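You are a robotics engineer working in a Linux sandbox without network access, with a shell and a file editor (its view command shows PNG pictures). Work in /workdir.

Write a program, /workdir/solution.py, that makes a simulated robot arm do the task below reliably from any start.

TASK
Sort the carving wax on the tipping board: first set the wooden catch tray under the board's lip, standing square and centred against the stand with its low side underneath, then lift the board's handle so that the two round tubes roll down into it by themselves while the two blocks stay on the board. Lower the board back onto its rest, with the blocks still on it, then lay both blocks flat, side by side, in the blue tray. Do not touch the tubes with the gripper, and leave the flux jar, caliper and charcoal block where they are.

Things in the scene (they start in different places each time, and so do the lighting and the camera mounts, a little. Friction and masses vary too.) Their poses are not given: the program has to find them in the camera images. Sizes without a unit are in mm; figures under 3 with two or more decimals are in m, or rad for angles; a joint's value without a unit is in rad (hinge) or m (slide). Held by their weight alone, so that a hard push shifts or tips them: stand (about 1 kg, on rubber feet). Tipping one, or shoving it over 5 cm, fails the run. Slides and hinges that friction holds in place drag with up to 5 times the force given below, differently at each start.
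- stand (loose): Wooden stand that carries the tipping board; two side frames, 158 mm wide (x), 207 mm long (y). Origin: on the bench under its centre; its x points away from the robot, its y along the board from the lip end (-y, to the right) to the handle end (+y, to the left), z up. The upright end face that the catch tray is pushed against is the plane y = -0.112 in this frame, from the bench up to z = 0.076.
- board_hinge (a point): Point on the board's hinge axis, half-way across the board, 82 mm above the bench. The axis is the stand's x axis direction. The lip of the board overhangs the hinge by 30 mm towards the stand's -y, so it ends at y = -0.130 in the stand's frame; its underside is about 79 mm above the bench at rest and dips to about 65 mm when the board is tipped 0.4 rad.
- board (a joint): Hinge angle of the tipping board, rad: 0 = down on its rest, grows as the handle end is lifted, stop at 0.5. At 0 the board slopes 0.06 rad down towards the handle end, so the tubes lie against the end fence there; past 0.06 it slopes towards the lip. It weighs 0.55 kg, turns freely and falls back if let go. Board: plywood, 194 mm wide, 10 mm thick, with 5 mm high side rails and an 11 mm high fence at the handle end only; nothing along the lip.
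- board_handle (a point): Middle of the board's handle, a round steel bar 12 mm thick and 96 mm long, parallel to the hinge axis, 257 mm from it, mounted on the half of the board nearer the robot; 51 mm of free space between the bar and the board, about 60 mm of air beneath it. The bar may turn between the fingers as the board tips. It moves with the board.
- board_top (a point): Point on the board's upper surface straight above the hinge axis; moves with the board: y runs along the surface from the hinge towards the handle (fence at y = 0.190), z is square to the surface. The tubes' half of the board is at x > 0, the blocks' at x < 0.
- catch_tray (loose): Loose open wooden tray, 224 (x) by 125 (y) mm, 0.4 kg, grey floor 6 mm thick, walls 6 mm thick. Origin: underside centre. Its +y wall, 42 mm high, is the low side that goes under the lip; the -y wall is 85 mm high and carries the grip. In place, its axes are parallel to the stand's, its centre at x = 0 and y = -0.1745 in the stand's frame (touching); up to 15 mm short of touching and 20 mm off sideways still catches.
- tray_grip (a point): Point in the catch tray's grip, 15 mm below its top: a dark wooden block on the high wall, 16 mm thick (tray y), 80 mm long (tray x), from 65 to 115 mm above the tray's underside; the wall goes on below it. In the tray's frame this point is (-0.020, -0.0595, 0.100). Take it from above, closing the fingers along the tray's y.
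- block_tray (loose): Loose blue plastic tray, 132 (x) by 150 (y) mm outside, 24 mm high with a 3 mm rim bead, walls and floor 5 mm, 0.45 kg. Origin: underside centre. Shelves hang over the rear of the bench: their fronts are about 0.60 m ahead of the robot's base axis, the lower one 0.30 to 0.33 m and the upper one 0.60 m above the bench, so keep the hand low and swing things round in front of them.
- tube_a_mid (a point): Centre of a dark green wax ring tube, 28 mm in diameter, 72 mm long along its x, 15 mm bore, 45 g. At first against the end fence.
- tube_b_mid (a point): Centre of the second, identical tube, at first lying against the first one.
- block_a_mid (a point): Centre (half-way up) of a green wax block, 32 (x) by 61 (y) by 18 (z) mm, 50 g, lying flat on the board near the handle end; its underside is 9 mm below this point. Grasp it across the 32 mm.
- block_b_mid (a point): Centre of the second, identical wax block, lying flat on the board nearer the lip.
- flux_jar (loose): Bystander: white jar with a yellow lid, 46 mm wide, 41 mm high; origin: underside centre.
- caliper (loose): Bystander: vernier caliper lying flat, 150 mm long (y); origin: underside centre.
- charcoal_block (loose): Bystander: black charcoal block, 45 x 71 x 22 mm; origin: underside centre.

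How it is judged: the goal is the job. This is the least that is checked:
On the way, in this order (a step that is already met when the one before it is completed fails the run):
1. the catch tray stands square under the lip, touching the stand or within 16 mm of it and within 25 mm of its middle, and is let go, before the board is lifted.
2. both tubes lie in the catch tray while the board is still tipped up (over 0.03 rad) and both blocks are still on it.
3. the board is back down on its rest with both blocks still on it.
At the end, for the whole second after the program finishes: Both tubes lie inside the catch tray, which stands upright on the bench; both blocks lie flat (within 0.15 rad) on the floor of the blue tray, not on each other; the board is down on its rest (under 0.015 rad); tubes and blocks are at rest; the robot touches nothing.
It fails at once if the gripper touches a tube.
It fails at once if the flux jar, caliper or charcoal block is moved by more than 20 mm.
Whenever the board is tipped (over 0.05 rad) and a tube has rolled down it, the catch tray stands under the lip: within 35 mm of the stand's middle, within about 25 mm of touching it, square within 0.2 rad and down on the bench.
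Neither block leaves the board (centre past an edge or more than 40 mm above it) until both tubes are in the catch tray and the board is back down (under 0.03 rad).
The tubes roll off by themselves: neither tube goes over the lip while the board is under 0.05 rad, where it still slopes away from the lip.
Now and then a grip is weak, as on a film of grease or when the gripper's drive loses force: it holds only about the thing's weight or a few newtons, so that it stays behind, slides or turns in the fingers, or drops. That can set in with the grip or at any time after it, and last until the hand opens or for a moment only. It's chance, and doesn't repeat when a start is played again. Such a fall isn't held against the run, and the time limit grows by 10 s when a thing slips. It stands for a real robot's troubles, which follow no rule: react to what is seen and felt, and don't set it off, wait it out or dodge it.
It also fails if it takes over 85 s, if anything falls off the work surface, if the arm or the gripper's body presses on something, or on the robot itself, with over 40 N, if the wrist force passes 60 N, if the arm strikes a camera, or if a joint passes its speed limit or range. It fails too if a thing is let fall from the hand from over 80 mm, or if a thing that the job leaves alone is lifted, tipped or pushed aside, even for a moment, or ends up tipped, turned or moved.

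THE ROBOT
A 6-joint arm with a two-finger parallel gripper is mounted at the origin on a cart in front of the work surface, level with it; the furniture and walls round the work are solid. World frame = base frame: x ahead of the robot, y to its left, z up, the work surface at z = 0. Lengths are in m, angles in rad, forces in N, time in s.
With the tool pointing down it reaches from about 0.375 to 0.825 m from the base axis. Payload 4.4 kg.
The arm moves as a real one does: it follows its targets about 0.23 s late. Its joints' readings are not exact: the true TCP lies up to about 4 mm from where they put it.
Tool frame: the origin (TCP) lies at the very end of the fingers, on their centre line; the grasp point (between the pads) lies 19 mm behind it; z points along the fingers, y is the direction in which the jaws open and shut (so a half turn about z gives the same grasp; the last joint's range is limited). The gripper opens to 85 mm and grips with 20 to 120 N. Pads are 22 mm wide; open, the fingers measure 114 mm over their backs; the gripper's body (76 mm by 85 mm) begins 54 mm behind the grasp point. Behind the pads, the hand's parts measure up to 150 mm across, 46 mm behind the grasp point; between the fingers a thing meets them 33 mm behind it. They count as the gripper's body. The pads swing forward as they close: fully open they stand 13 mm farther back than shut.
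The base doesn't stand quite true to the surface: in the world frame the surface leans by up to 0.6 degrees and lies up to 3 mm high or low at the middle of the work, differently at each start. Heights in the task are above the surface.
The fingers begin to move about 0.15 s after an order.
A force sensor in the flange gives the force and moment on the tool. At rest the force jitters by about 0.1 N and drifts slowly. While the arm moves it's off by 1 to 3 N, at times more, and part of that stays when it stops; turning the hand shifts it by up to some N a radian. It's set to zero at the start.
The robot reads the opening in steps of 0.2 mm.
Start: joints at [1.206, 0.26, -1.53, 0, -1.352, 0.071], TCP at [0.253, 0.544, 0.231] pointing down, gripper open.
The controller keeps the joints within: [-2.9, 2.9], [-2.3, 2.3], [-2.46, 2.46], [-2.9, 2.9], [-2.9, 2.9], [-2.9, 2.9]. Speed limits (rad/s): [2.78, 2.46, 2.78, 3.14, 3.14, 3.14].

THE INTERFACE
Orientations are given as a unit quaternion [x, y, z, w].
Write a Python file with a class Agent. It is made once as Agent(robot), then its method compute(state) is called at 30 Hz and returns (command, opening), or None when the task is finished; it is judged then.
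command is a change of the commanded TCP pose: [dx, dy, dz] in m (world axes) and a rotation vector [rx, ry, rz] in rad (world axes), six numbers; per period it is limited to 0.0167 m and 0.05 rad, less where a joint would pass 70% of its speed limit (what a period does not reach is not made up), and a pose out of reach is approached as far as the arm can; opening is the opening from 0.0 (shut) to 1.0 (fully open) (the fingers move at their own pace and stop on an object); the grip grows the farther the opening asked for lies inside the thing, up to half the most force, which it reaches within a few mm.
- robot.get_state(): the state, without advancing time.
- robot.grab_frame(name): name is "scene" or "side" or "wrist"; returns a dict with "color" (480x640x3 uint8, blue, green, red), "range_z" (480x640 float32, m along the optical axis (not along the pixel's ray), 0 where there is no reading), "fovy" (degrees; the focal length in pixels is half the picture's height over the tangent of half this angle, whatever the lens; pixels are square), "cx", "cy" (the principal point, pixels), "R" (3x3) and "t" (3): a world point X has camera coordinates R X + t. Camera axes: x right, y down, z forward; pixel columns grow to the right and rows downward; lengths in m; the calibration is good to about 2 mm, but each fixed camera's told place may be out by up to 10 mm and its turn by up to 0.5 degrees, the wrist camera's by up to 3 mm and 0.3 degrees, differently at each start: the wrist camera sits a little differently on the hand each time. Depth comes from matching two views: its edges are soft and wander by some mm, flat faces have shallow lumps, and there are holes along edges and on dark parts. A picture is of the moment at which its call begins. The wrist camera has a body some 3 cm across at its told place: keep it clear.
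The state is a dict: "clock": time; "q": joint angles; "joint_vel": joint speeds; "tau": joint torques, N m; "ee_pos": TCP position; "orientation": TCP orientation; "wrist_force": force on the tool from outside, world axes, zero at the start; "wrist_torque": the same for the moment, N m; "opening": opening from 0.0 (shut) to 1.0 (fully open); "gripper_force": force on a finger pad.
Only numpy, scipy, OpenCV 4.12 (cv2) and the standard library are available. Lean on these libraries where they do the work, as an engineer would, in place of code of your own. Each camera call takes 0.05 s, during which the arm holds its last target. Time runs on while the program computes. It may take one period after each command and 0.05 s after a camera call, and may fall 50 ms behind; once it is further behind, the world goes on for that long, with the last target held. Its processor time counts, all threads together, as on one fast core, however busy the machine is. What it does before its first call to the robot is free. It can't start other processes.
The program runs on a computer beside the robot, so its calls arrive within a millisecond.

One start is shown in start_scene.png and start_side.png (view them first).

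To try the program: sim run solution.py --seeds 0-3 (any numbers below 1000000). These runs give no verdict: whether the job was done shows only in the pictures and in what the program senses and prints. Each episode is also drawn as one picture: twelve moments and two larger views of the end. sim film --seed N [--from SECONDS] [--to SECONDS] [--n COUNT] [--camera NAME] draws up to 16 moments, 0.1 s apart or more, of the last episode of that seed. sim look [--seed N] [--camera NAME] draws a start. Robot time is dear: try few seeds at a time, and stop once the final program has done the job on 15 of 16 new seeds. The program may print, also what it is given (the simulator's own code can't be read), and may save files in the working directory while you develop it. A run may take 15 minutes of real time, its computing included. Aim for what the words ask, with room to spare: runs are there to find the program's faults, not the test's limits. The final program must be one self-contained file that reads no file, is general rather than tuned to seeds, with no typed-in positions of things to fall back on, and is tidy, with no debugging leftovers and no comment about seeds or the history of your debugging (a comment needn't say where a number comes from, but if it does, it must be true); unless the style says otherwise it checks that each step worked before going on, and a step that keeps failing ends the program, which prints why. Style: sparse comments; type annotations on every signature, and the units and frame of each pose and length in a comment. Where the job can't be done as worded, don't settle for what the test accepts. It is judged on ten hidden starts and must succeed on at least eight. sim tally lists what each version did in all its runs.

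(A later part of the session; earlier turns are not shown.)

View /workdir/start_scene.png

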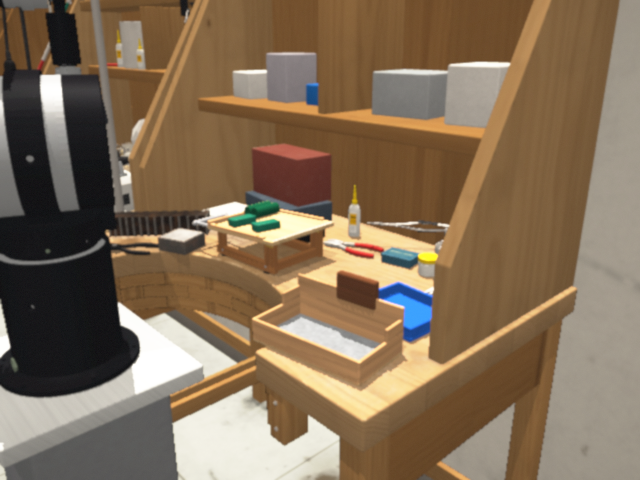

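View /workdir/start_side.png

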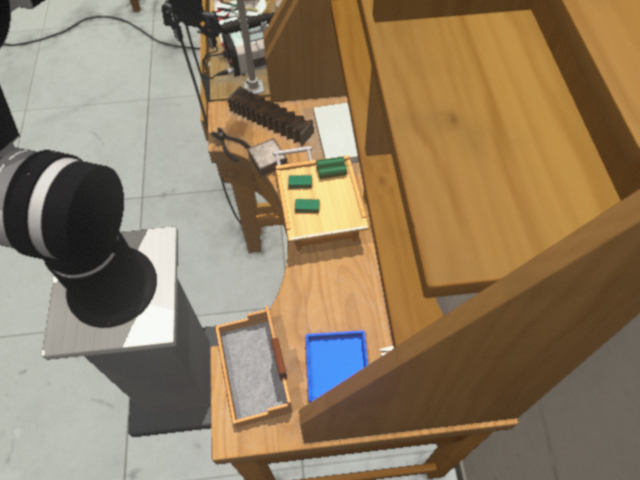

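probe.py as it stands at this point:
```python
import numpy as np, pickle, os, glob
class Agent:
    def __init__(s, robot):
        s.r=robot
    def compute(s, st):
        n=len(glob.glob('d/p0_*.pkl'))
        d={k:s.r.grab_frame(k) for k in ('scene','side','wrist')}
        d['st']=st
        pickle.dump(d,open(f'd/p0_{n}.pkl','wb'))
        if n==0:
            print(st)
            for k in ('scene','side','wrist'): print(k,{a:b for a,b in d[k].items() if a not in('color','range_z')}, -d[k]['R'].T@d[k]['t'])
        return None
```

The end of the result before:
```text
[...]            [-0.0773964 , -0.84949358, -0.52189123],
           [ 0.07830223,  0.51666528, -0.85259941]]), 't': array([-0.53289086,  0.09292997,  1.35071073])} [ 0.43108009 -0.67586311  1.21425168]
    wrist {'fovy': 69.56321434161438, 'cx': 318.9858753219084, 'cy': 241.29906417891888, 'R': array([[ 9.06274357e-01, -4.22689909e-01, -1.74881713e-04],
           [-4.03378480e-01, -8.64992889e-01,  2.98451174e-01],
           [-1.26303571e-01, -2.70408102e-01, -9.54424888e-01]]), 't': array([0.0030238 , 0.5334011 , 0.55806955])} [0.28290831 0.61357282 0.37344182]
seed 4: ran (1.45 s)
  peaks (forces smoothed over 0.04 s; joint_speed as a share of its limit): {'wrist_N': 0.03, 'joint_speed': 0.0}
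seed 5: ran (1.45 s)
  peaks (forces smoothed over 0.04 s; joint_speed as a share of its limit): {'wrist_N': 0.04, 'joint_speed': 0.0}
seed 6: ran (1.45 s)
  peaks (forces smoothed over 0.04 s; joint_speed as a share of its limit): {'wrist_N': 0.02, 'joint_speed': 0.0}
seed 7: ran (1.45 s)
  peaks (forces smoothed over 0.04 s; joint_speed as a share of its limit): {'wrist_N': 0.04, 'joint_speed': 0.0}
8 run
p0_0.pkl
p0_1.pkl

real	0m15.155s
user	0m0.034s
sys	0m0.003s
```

```bash
cd /workdir; rm d/*; cat > probe.py <<'E'
import numpy as np, pickle
class Agent:
    def __init__(s, robot):
        s.r=robot
    def compute(s, st):
        d={k:s.r.grab_frame(k) for k in ('scene','side','wrist')}
        n=int(abs(d['side']['t'][0])*1e6)%10000
        d['st']=st
        pickle.dump(d,open(f'd/p0_{n}.pkl','wb'))
        print(n)
E
sim run probe.py --seeds 0-11 | grep -v peaks | tr '\n' ' '
cat > viz.py <<'E'
import numpy as np, cv2, pickle, glob
def cloud(f):
    z=f['range_z']; h,w=z.shape; fl=h/2/np.tan(np.radians(f['fovy'])/2)
    u,v=np.meshgrid(np.arange(w),np.arange(h))
    P=np.stack([(u-f['cx'])/fl*z,(v-f['cy'])/fl*z,z],-1)
    return (P-f['t'])@f['R'], z>0
def top(fs,x0=0.1,x1=0.9,y0=-0.65,y1=0.55,res=0.002,zmax=0.28,zmin=-0.03,hs=0.15):
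    H,W=int((x1-x0)/res),int((y1-y0)/res)
    P=[];C=[]
    for f in fs:
        p,m=cloud(f); m&=(p[...,2]<zmax)&(p[...,2]>zmin); P.append(p[m]);C.append(f['color'][m])
    P=np.concatenate(P);C=np.concatenate(C);o=np.argsort(P[:,2]);P=P[o];C=C[o]
    r=((x1-P[:,0])/res).astype(int);c=((y1-P[:,1])/res).astype(int)
    k=(r>=0)&(r<H)&(c>=0)&(c<W)
    im=np.zeros((H,W,3),np.uint8);hm=im.copy()
    im[r[k],c[k]]=C[k]
    hm[r[k],c[k]]=cv2.applyColorMap(np.clip((P[k,2]+.01)/hs*255,0,255).astype(np.uint8)[:,None],cv2.COLORMAP_TURBO)[:,0]
    for a in (im,hm):
        for x in np.arange(np.ceil(x0*10)/10,x1,.1):
            cv2.putText(a,f'{x:.1f}',(0,int((x1-x)/res)),0,.35,(255,255,255));a[min(H-1,int((x1-x)/res)),::6]=255
        for y in np.arange(np.ceil(y0*10)/10,y1,.1):
            cv2.putText(a,f'{y:.1f}',(int((y1-y)/res),10),0,.35,(255,255,255));a[::6,min(W-1,int((y1-y)/res))]=255
    return im,hm
E
python3 -c "
from viz import *
fs=sorted(glob.glob('d/p0*'))
d=pickle.load(open(fs[0],'rb'))
a=top([d['scene'],d['side'],d['wrist']],res=.0015);cv2.imwrite('a.png',np.vstack(a))
ims=[top([(d:=pickle.load(open(f,'rb')))['side'],d['scene']],x0=.2,x1=.8,y0=-.6,y1=.45,res=.0022)[0] for f in fs]
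cv2.imwrite('b.png',np.vstack([np.hstack(ims[i:i+3]) for i in range(0,12,3)]))
ims=[pickle.load(open(f,'rb'))['side']['color'][100:460,160:480] for f in fs]
cv2.imwrite('c.png',np.vstack([np.hstack(ims[i:i+4]) for i in range(0,12,4)]))
"
```

View /workdir/a.png

View /workdir/b.png

View /workdir/c.png

```text
seed 0: ran (1.45 s)   printed:     8130 seed 1: ran (1.45 s)   printed:     6935 seed 2: ran (1.45 s)   printed:     6715 seed 3: ran (1.45 s)   printed:     2890 seed 4: ran (1.45 s)   printed:     129 seed 5: ran (1.45 s)   printed:     2452 seed 6: ran (1.45 s)   printed:     5682 seed 7: ran (1.45 s)   printed:     6594 seed 8: ran (1.45 s)   printed:     9221 seed 9: ran (1.45 s)   printed:     8023 seed 10: ran (1.45 s)   printed:     2509 seed 11: ran (1.45 s)   printed:     2255 12 run
```

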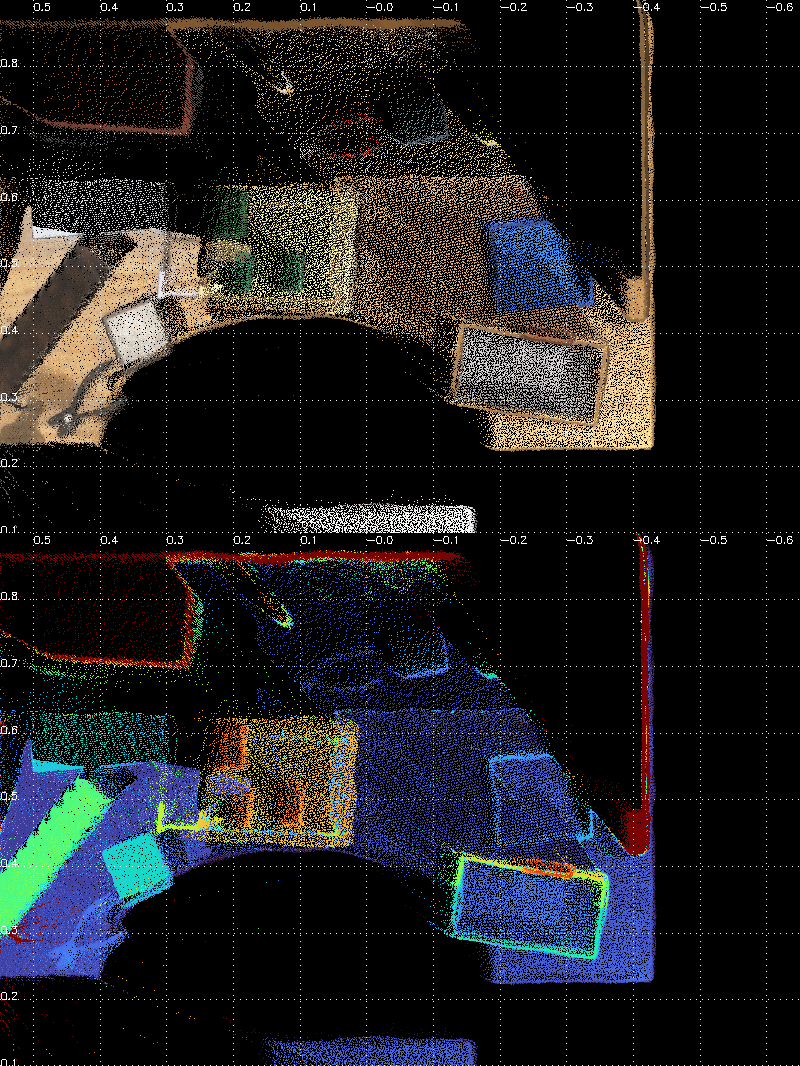

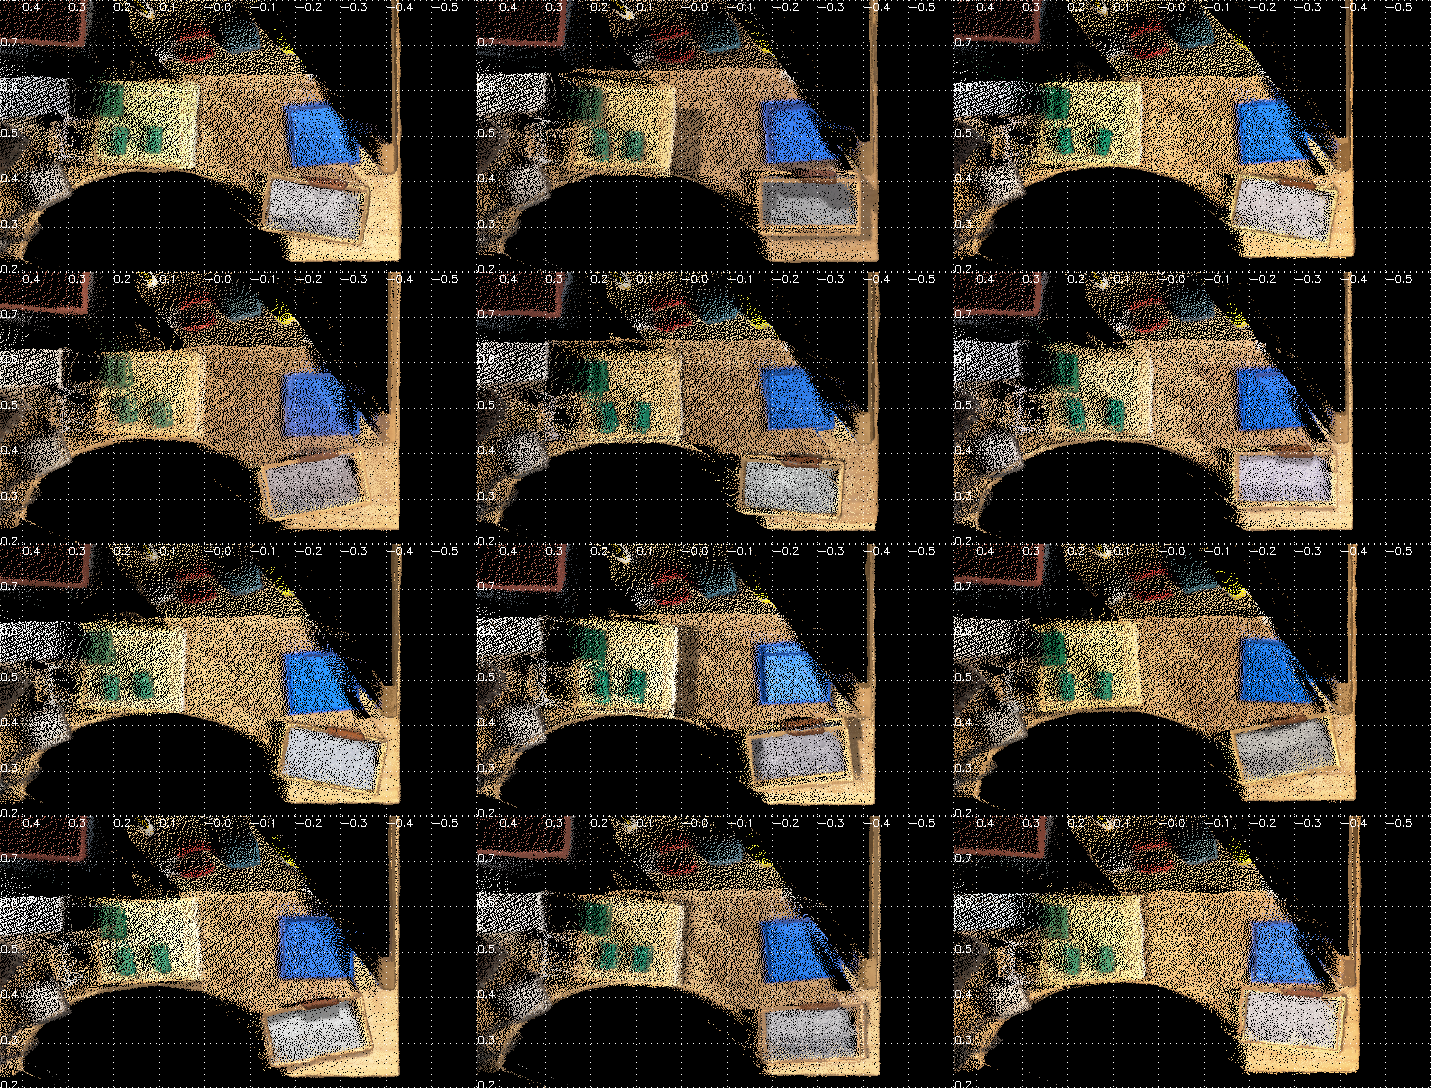

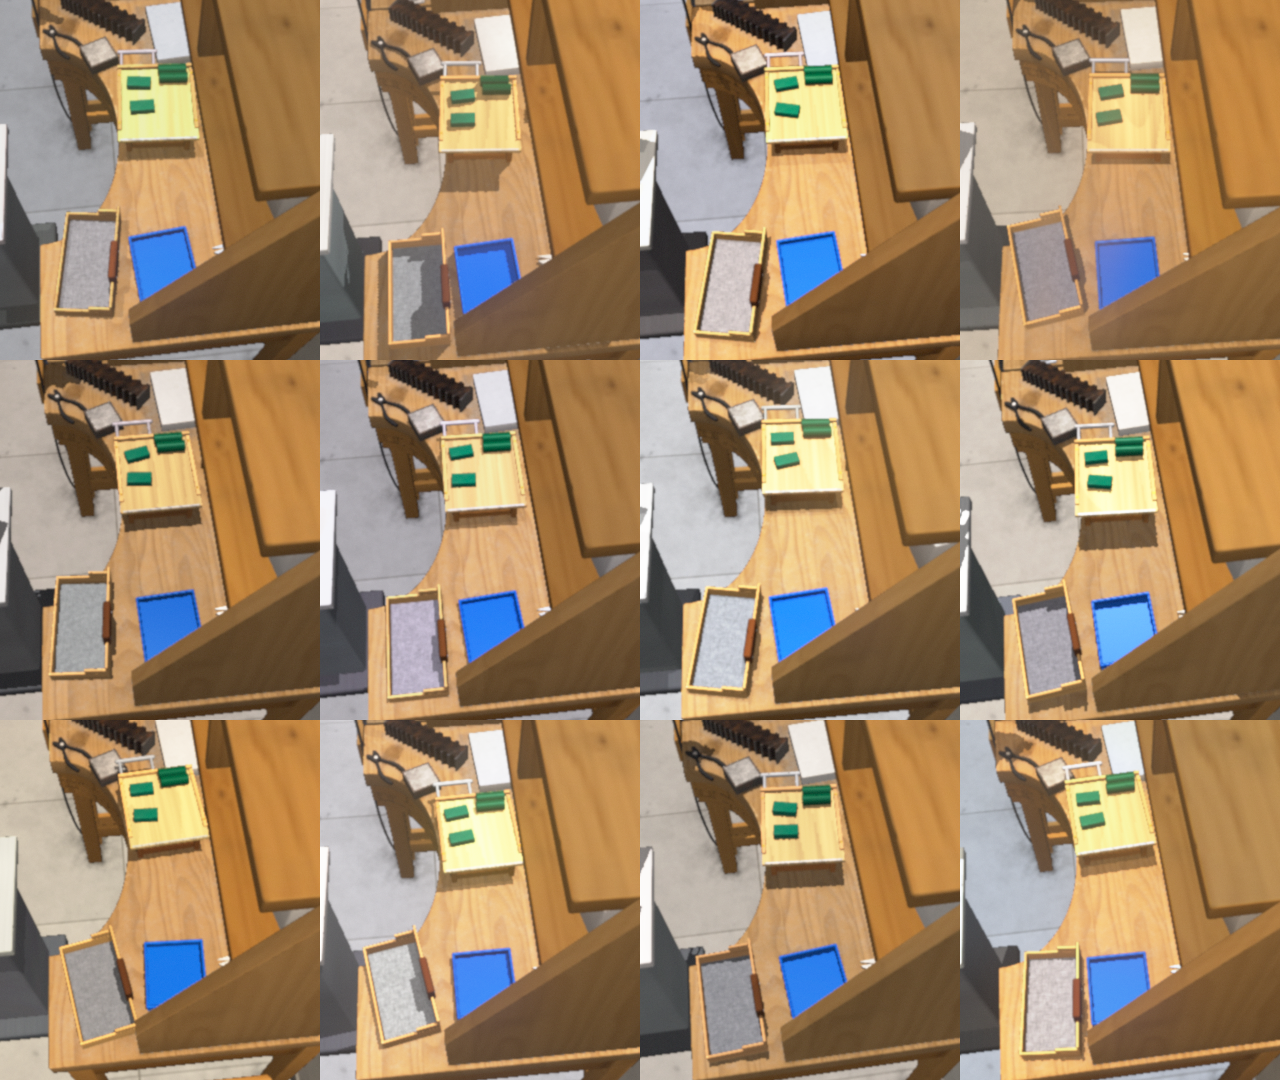

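```bash
cd /workdir; cat > probe2.py <<'E'
import numpy as np, pickle
from scipy.spatial.transform import Rotation as Rot
def down(y): return Rot.from_euler('z',y)*Rot.from_euler('x',np.pi)
class Agent:
    def __init__(s, robot):
        s.r=robot; s.g=s.run()
    def compute(s, st):
        s.st=st
        return next(s.g,None)
    def move(s,p,yaw):
        p=np.array(p);dp=p-s.p;dr=(down(yaw)*s.R.inv()).as_rotvec()
        n=int(max(np.linalg.norm(dp)/.3,np.linalg.norm(dr)/1.0,.3)*1.5*30)
        u=np.linspace(0,1,n+1);w=np.diff(3*u*u-2*u**3)
        for k in w: yield np.r_[dp*k,dr*k],1.0
        s.p=p;s.R=down(yaw)
        for i in range(18):
            yield np.zeros(6),1.0
            if i%3==2: print(i,np.round((s.st['ee_pos']-p)*1e3,1),end=' ')
        print(round(s.st['clock'],2),np.round(s.st['q'],2),np.round(s.st['wrist_force'],1))
    def run(s):
        s.p=s.st['ee_pos'].copy();s.R=Rot.from_quat(s.st['orientation'])
        d={k:s.r.grab_frame(k) for k in ('scene','side')}
        n=int(abs(d['side']['t'][0])*1e6)%10000
        d['w']=[];d['s']=[]
        h=np.pi/2
        for p,y in [((.45,.24,.22),h),((.47,.12,.25),h),((.47,0,.22),h),((.40,-.24,.24),h),((.45,-.22,.2),0),((.46,-.03,.2),0),((.47,.14,.2),0),((.47,.28,.17),0)]:
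            yield from s.move(p,y)
            d['w'].append(s.r.grab_frame('wrist'));d['s'].append(s.r.grab_frame('scene'))
        pickle.dump(d,open(f'd/p1_{n}.pkl','wb'))
E
sim run probe2.py --seeds 0-2
python3 -c "
from viz import *
d=pickle.load(open('d/p1_8130.pkl','rb'))
for k,n in (('w','a'),('s','b')):
  ims=[f['color'] for f in d[k]]+[d['side']['color']]
  cv2.imwrite(n+'.png',np.vstack([np.hstack(ims[i:i+3]) for i in range(0,9,3)]))
ims=[]
for f in d['w']+[d['side']]:
  p,m=cloud(f);im=cv2.applyColorMap(np.clip((p[...,2]+.01)/.14*255,0,255).astype(np.uint8),cv2.COLORMAP_TURBO);im[~m]=0;ims.append(im)
cv2.imwrite('c.png',np.vstack([np.hstack(ims[i:i+3]) for i in range(0,9,3)]))
"
```

View /workdir/a.png

View /workdir/b.png

View /workdir/c.png

```text
seed 0: ran (16.03 s)
  peaks (forces smoothed over 0.04 s; joint_speed as a share of its limit): {'wrist_N': 1.3, 'joint_speed': 0.33}
  printed:
    2 [-5.   6.6  2.8] 5 [-2.2  2.6  2.8] 8 [-1.2  1.3  2.7] 11 [-1.   0.8  1.9] 14 [-1.   0.4  0.6] 17 [-1.  -0.  -0.4] 2.5 [ 0.57  0.03 -1.81  0.   -1.31 -1.  ] [-3.5 -0.  -0.4]
    2 [ 3.1 19.6 -1.6] 5 [4.1 8.1 1.4] 8 [2.7 3.7 0.9] 11 [ 1.   2.3 -0.3] 14 [ 0.1  2.1 -0.9] 17 [ 0.   1.6 -0.7] 3.8 [ 0.34 -0.05 -1.83  0.   -1.36 -1.23] [-3.3 -0.  -0.4]
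    2 [-2.7 17.6  5.5] 5 [-2.2  6.6  3. ] 8 [-1.   3.1  2.5] 11 [-0.1  2.4  2.5] 14 [0.4 2.1 2.5] 17 [0.7 1.6 2.5] 5.1 [ 0.09 -0.08 -1.91  0.   -1.31 -1.48] [-3.8  0.1 -0.4]
    2 [ 1.2 11.6 -4.1] 5 [-0.6  5.3 -3.2] 8 [-0.   2.9 -1.7] 11 [ 0.5  2.1 -0.4] 14 [0.6 1.7 0.1] 17 [0.4 1.3 0.4] 7.03 [-0.45 -0.1  -1.89  0.   -1.35 -2.02] [-3.5 -0.2 -0.6]
    2 [-4.6 -1.4  0.6] 5 [-2.8 -0.9  0.3] 8 [-1.6 -0.2  0.4] 11 [-0.8  0.3  0.4] 14 [-0.3  0.6  0.4] 17 [-0.1  0.6  0.4] 10.07 [-0.37  0.02 -1.85  0.   -1.26 -0.37] [ 5.4 -5.8  0.2]
    2 [  3.7 -12.5   3. ] 5 [ 3.3 -4.6  2.3] 8 [ 2.3 -2.1  1.1] 11 [ 1.5 -1.5  0.4] 14 [ 1.2 -1.2  0.4] 17 [ 1.3 -0.7  0.6] 11.7 [ 0.03 -0.08 -1.96 -0.   -1.26  0.03] [ 5.8 -5.6 -0.2]
    2 [ -5.3 -16.2  -1.1] 5 [-4.3 -6.9 -1.3] 8 [-2.6 -3.4 -0.5] 11 [-1.3 -2.3  0.5] 14 [-0.8 -1.6  1.1] 17 [-0.6 -1.   1.2] 13.23 [ 0.38 -0.01 -1.88 -0.   -1.27  0.38] [ 5.7 -5.6 -0.2]
    2 [ -0.4 -16.6   2.3] 5 [-0.7 -6.8 -1. ] 8 [-0.5 -3.5 -1.1] 11 [-0.2 -2.5 -0.7] 14 [ 0.1 -1.8 -0.2] 17 [ 0.4 -1.1  0.2] 14.63 [ 0.61  0.17 -1.76 -0.   -1.21  0.62] [ 5.6 -6.1 -0.5]
seed 1: ran (16.03 s)
  peaks (forces smoothed over 0.04 s; joint_speed as a share of its limit): {'wrist_N': 1.29, 'joint_speed': 0.33}
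  printed:
    2 [-4.8  6.7  3.4] 5 [-2.1  2.6  3.4] 8 [-1.2  1.3  3.2] 11 [-1.   0.8  2. ] 14 [-1.1  0.4  0.5] 17 [-1.1 -0.1 -0.5] 2.5 [ 0.57  0.03 -1.81  0.   -1.31 -1.  ] [ 1.3  2.3 -0.1]
    2 [ 3.1 19.6 -1.5] 5 [4.1 8.1 1.5] 8 [2.7 3.7 0.9] 11 [ 1.   2.3 -0.3] 14 [ 0.1  2.2 -0.8] 17 [ 0.   1.6 -0.7] 3.8 [ 0.34 -0.05 -1.83  0.   -1.36 -1.23] [ 1.8  2.5 -0.5]
    2 [-2.7 17.6  5.6] 5 [-2.2  6.6  3. ] 8 [-1.   3.1  2.5] 11 [-0.1  2.4  2.6] 14 [0.4 2.1 2.6] 17 [0.7 1.6 2.6] 5.1 [ 0.09 -0.08 -1.91  0.   -1.31 -1.48] [ 1.5  2.3 -0. ]
    2 [ 1.2 11.6 -4.1] 5 [-0.5  5.3 -3.2] 8 [-0.   2.9 -1.7] 11 [ 0.5  2.1 -0.4] 14 [0.6 1.7 0.1] 17 [0.4 1.3 0.4] 7.03 [-0.45 -0.1  -1.89  0.   -1.35 -2.02] [ 2.1  2.2 -0.2]
    2 [-4.6 -1.4  0.6] 5 [-2.8 -0.9  0.3] 8 [-1.6 -0.2  0.4] 11 [-0.8  0.3  0.4] 14 [-0.3  0.6  0.4] 17 [-0.1  0.6  0.4] 10.07 [-0.37  0.02 -1.85  0.   -1.26 -0.37] [-5.6 -0.3 -0.3]
    2 [  3.7 -12.5   3. ] 5 [ 3.3 -4.6  2.3] 8 [ 2.3 -2.1  1.1] 11 [ 1.5 -1.5  0.4] 14 [ 1.2 -1.2  0.4] 17 [ 1.3 -0.7  0.6] 11.7 [ 0.03 -0.08 -1.96 -0.   -1.26  0.03] [-5.3 -0.7 -0.3]
    2 [ -5.3 -16.2  -1.1] 5 [-4.3 -6.9 -1.3] 8 [-2.6 -3.4 -0.5] 11 [-1.3 -2.3  0.5] 14 [-0.8 -1.6  1.1] 17 [-0.6 -1.   1.2] 13.23 [ 0.38 -0.01 -1.88 -0.   -1.27  0.38] [-5.4 -0.4  0.2]
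    2 [ -0.4 -16.6   2.3] 5 [-0.7 -6.8 -1. ] 8 [-0.5 -3.5 -1.1] 11 [-0.2 -2.5 -0.7] 14 [ 0.1 -1.8 -0.2] 17 [ 0.4 -1.1  0.2] 14.63 [ 0.61  0.17 -1.76 -0.   -1.21  0.62] [-5.1 -0.2 -0.2]
seed 2: ran (16.03 s)
  peaks (forces smoothed over 0.04 s; joint_speed as a share of its limit): {'wrist_N': 1.29, 'joint_speed': 0.33}
  printed:
    2 [-5.   6.6  2.8] 5 [-2.2  2.6  2.8] 8 [-1.2  1.3  2.7] 11 [-1.   0.8  1.9] 14 [-1.   0.4  0.6] 17 [-1.  -0.  -0.4] 2.5 [ 0.57  0.03 -1.81  0.   -1.31 -1.  ] [ 0.1  0.6 -0.5]
    2 [ 3.1 19.6 -1.5] 5 [4.1 8.1 1.4] 8 [2.7 3.7 0.9] 11 [ 1.   2.3 -0.3] 14 [ 0.1  2.1 -0.9] 17 [ 0.   1.6 -0.7] 3.8 [ 0.34 -0.05 -1.83  0.   -1.36 -1.23] [0.3 0.8 0.6]
    2 [-2.7 17.6  5.5] 5 [-2.2  6.6  3. ] 8 [-1.   3.1  2.5] 11 [-0.1  2.4  2.5] 14 [0.4 2.1 2.5] 17 [0.7 1.6 2.5] 5.1 [ 0.09 -0.08 -1.91  0.   -1.31 -1.48] [ 0.5  0.6 -0.3]
    2 [ 1.2 11.6 -4.1] 5 [-0.6  5.3 -3.2] 8 [-0.   2.9 -1.7] 11 [ 0.5  2.1 -0.4] 14 [0.6 1.7 0.1] 17 [0.4 1.3 0.4] 7.03 [-0.45 -0.1  -1.89  0.   -1.35 -2.02] [0.  0.8 0. ]
    2 [-4.6 -1.4  0.6] 5 [-2.8 -0.9  0.3] 8 [-1.6 -0.2  0.4] 11 [-0.8  0.3  0.4] 14 [-0.3  0.6  0.4] 17 [-0.1  0.6  0.4] 10.07 [-0.37  0.02 -1.85  0.   -1.26 -0.37] [-2.  -1.6 -0.2]
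    2 [  3.7 -12.5   3. ] 5 [ 3.3 -4.5  2.3] 8 [ 2.3 -2.1  1.1] 11 [ 1.5 -1.5  0.4] 14 [ 1.2 -1.2  0.4] 17 [ 1.3 -0.7  0.6] 11.7 [ 0.03 -0.08 -1.96 -0.   -1.26  0.03] [-1.6 -1.6 -0.1]
    2 [ -5.3 -16.2  -1. ] 5 [-4.3 -6.9 -1.3] 8 [-2.6 -3.4 -0.5] 11 [-1.3 -2.3  0.5] 14 [-0.8 -1.6  1.1] 17 [-0.6 -1.   1.2] 13.23 [ 0.38 -0.01 -1.88 -0.   -1.27  0.38] [-2.1 -1.4 -0.1]
    2 [ -0.4 -16.6   2.3] 5 [-0.7 -6.8 -1. ] 8 [-0.5 -3.5 -1. ] 11 [-0.2 -2.5 -0.7] 14 [ 0.1 -1.8 -0.2] 17 [ 0.4 -1.1  0.2] 14.63 [ 0.61  0.17 -1.76 -0.   -1.21  0.62] [-1.5 -1.1  0.3]
seed 0 drawn, picture: /workdir/pics/film_23_0.png
seed 1 drawn, picture: /workdir/pics/film_23_1.png
seed 2 drawn, picture: /workdir/pics/film_23_2.png
3 run
```

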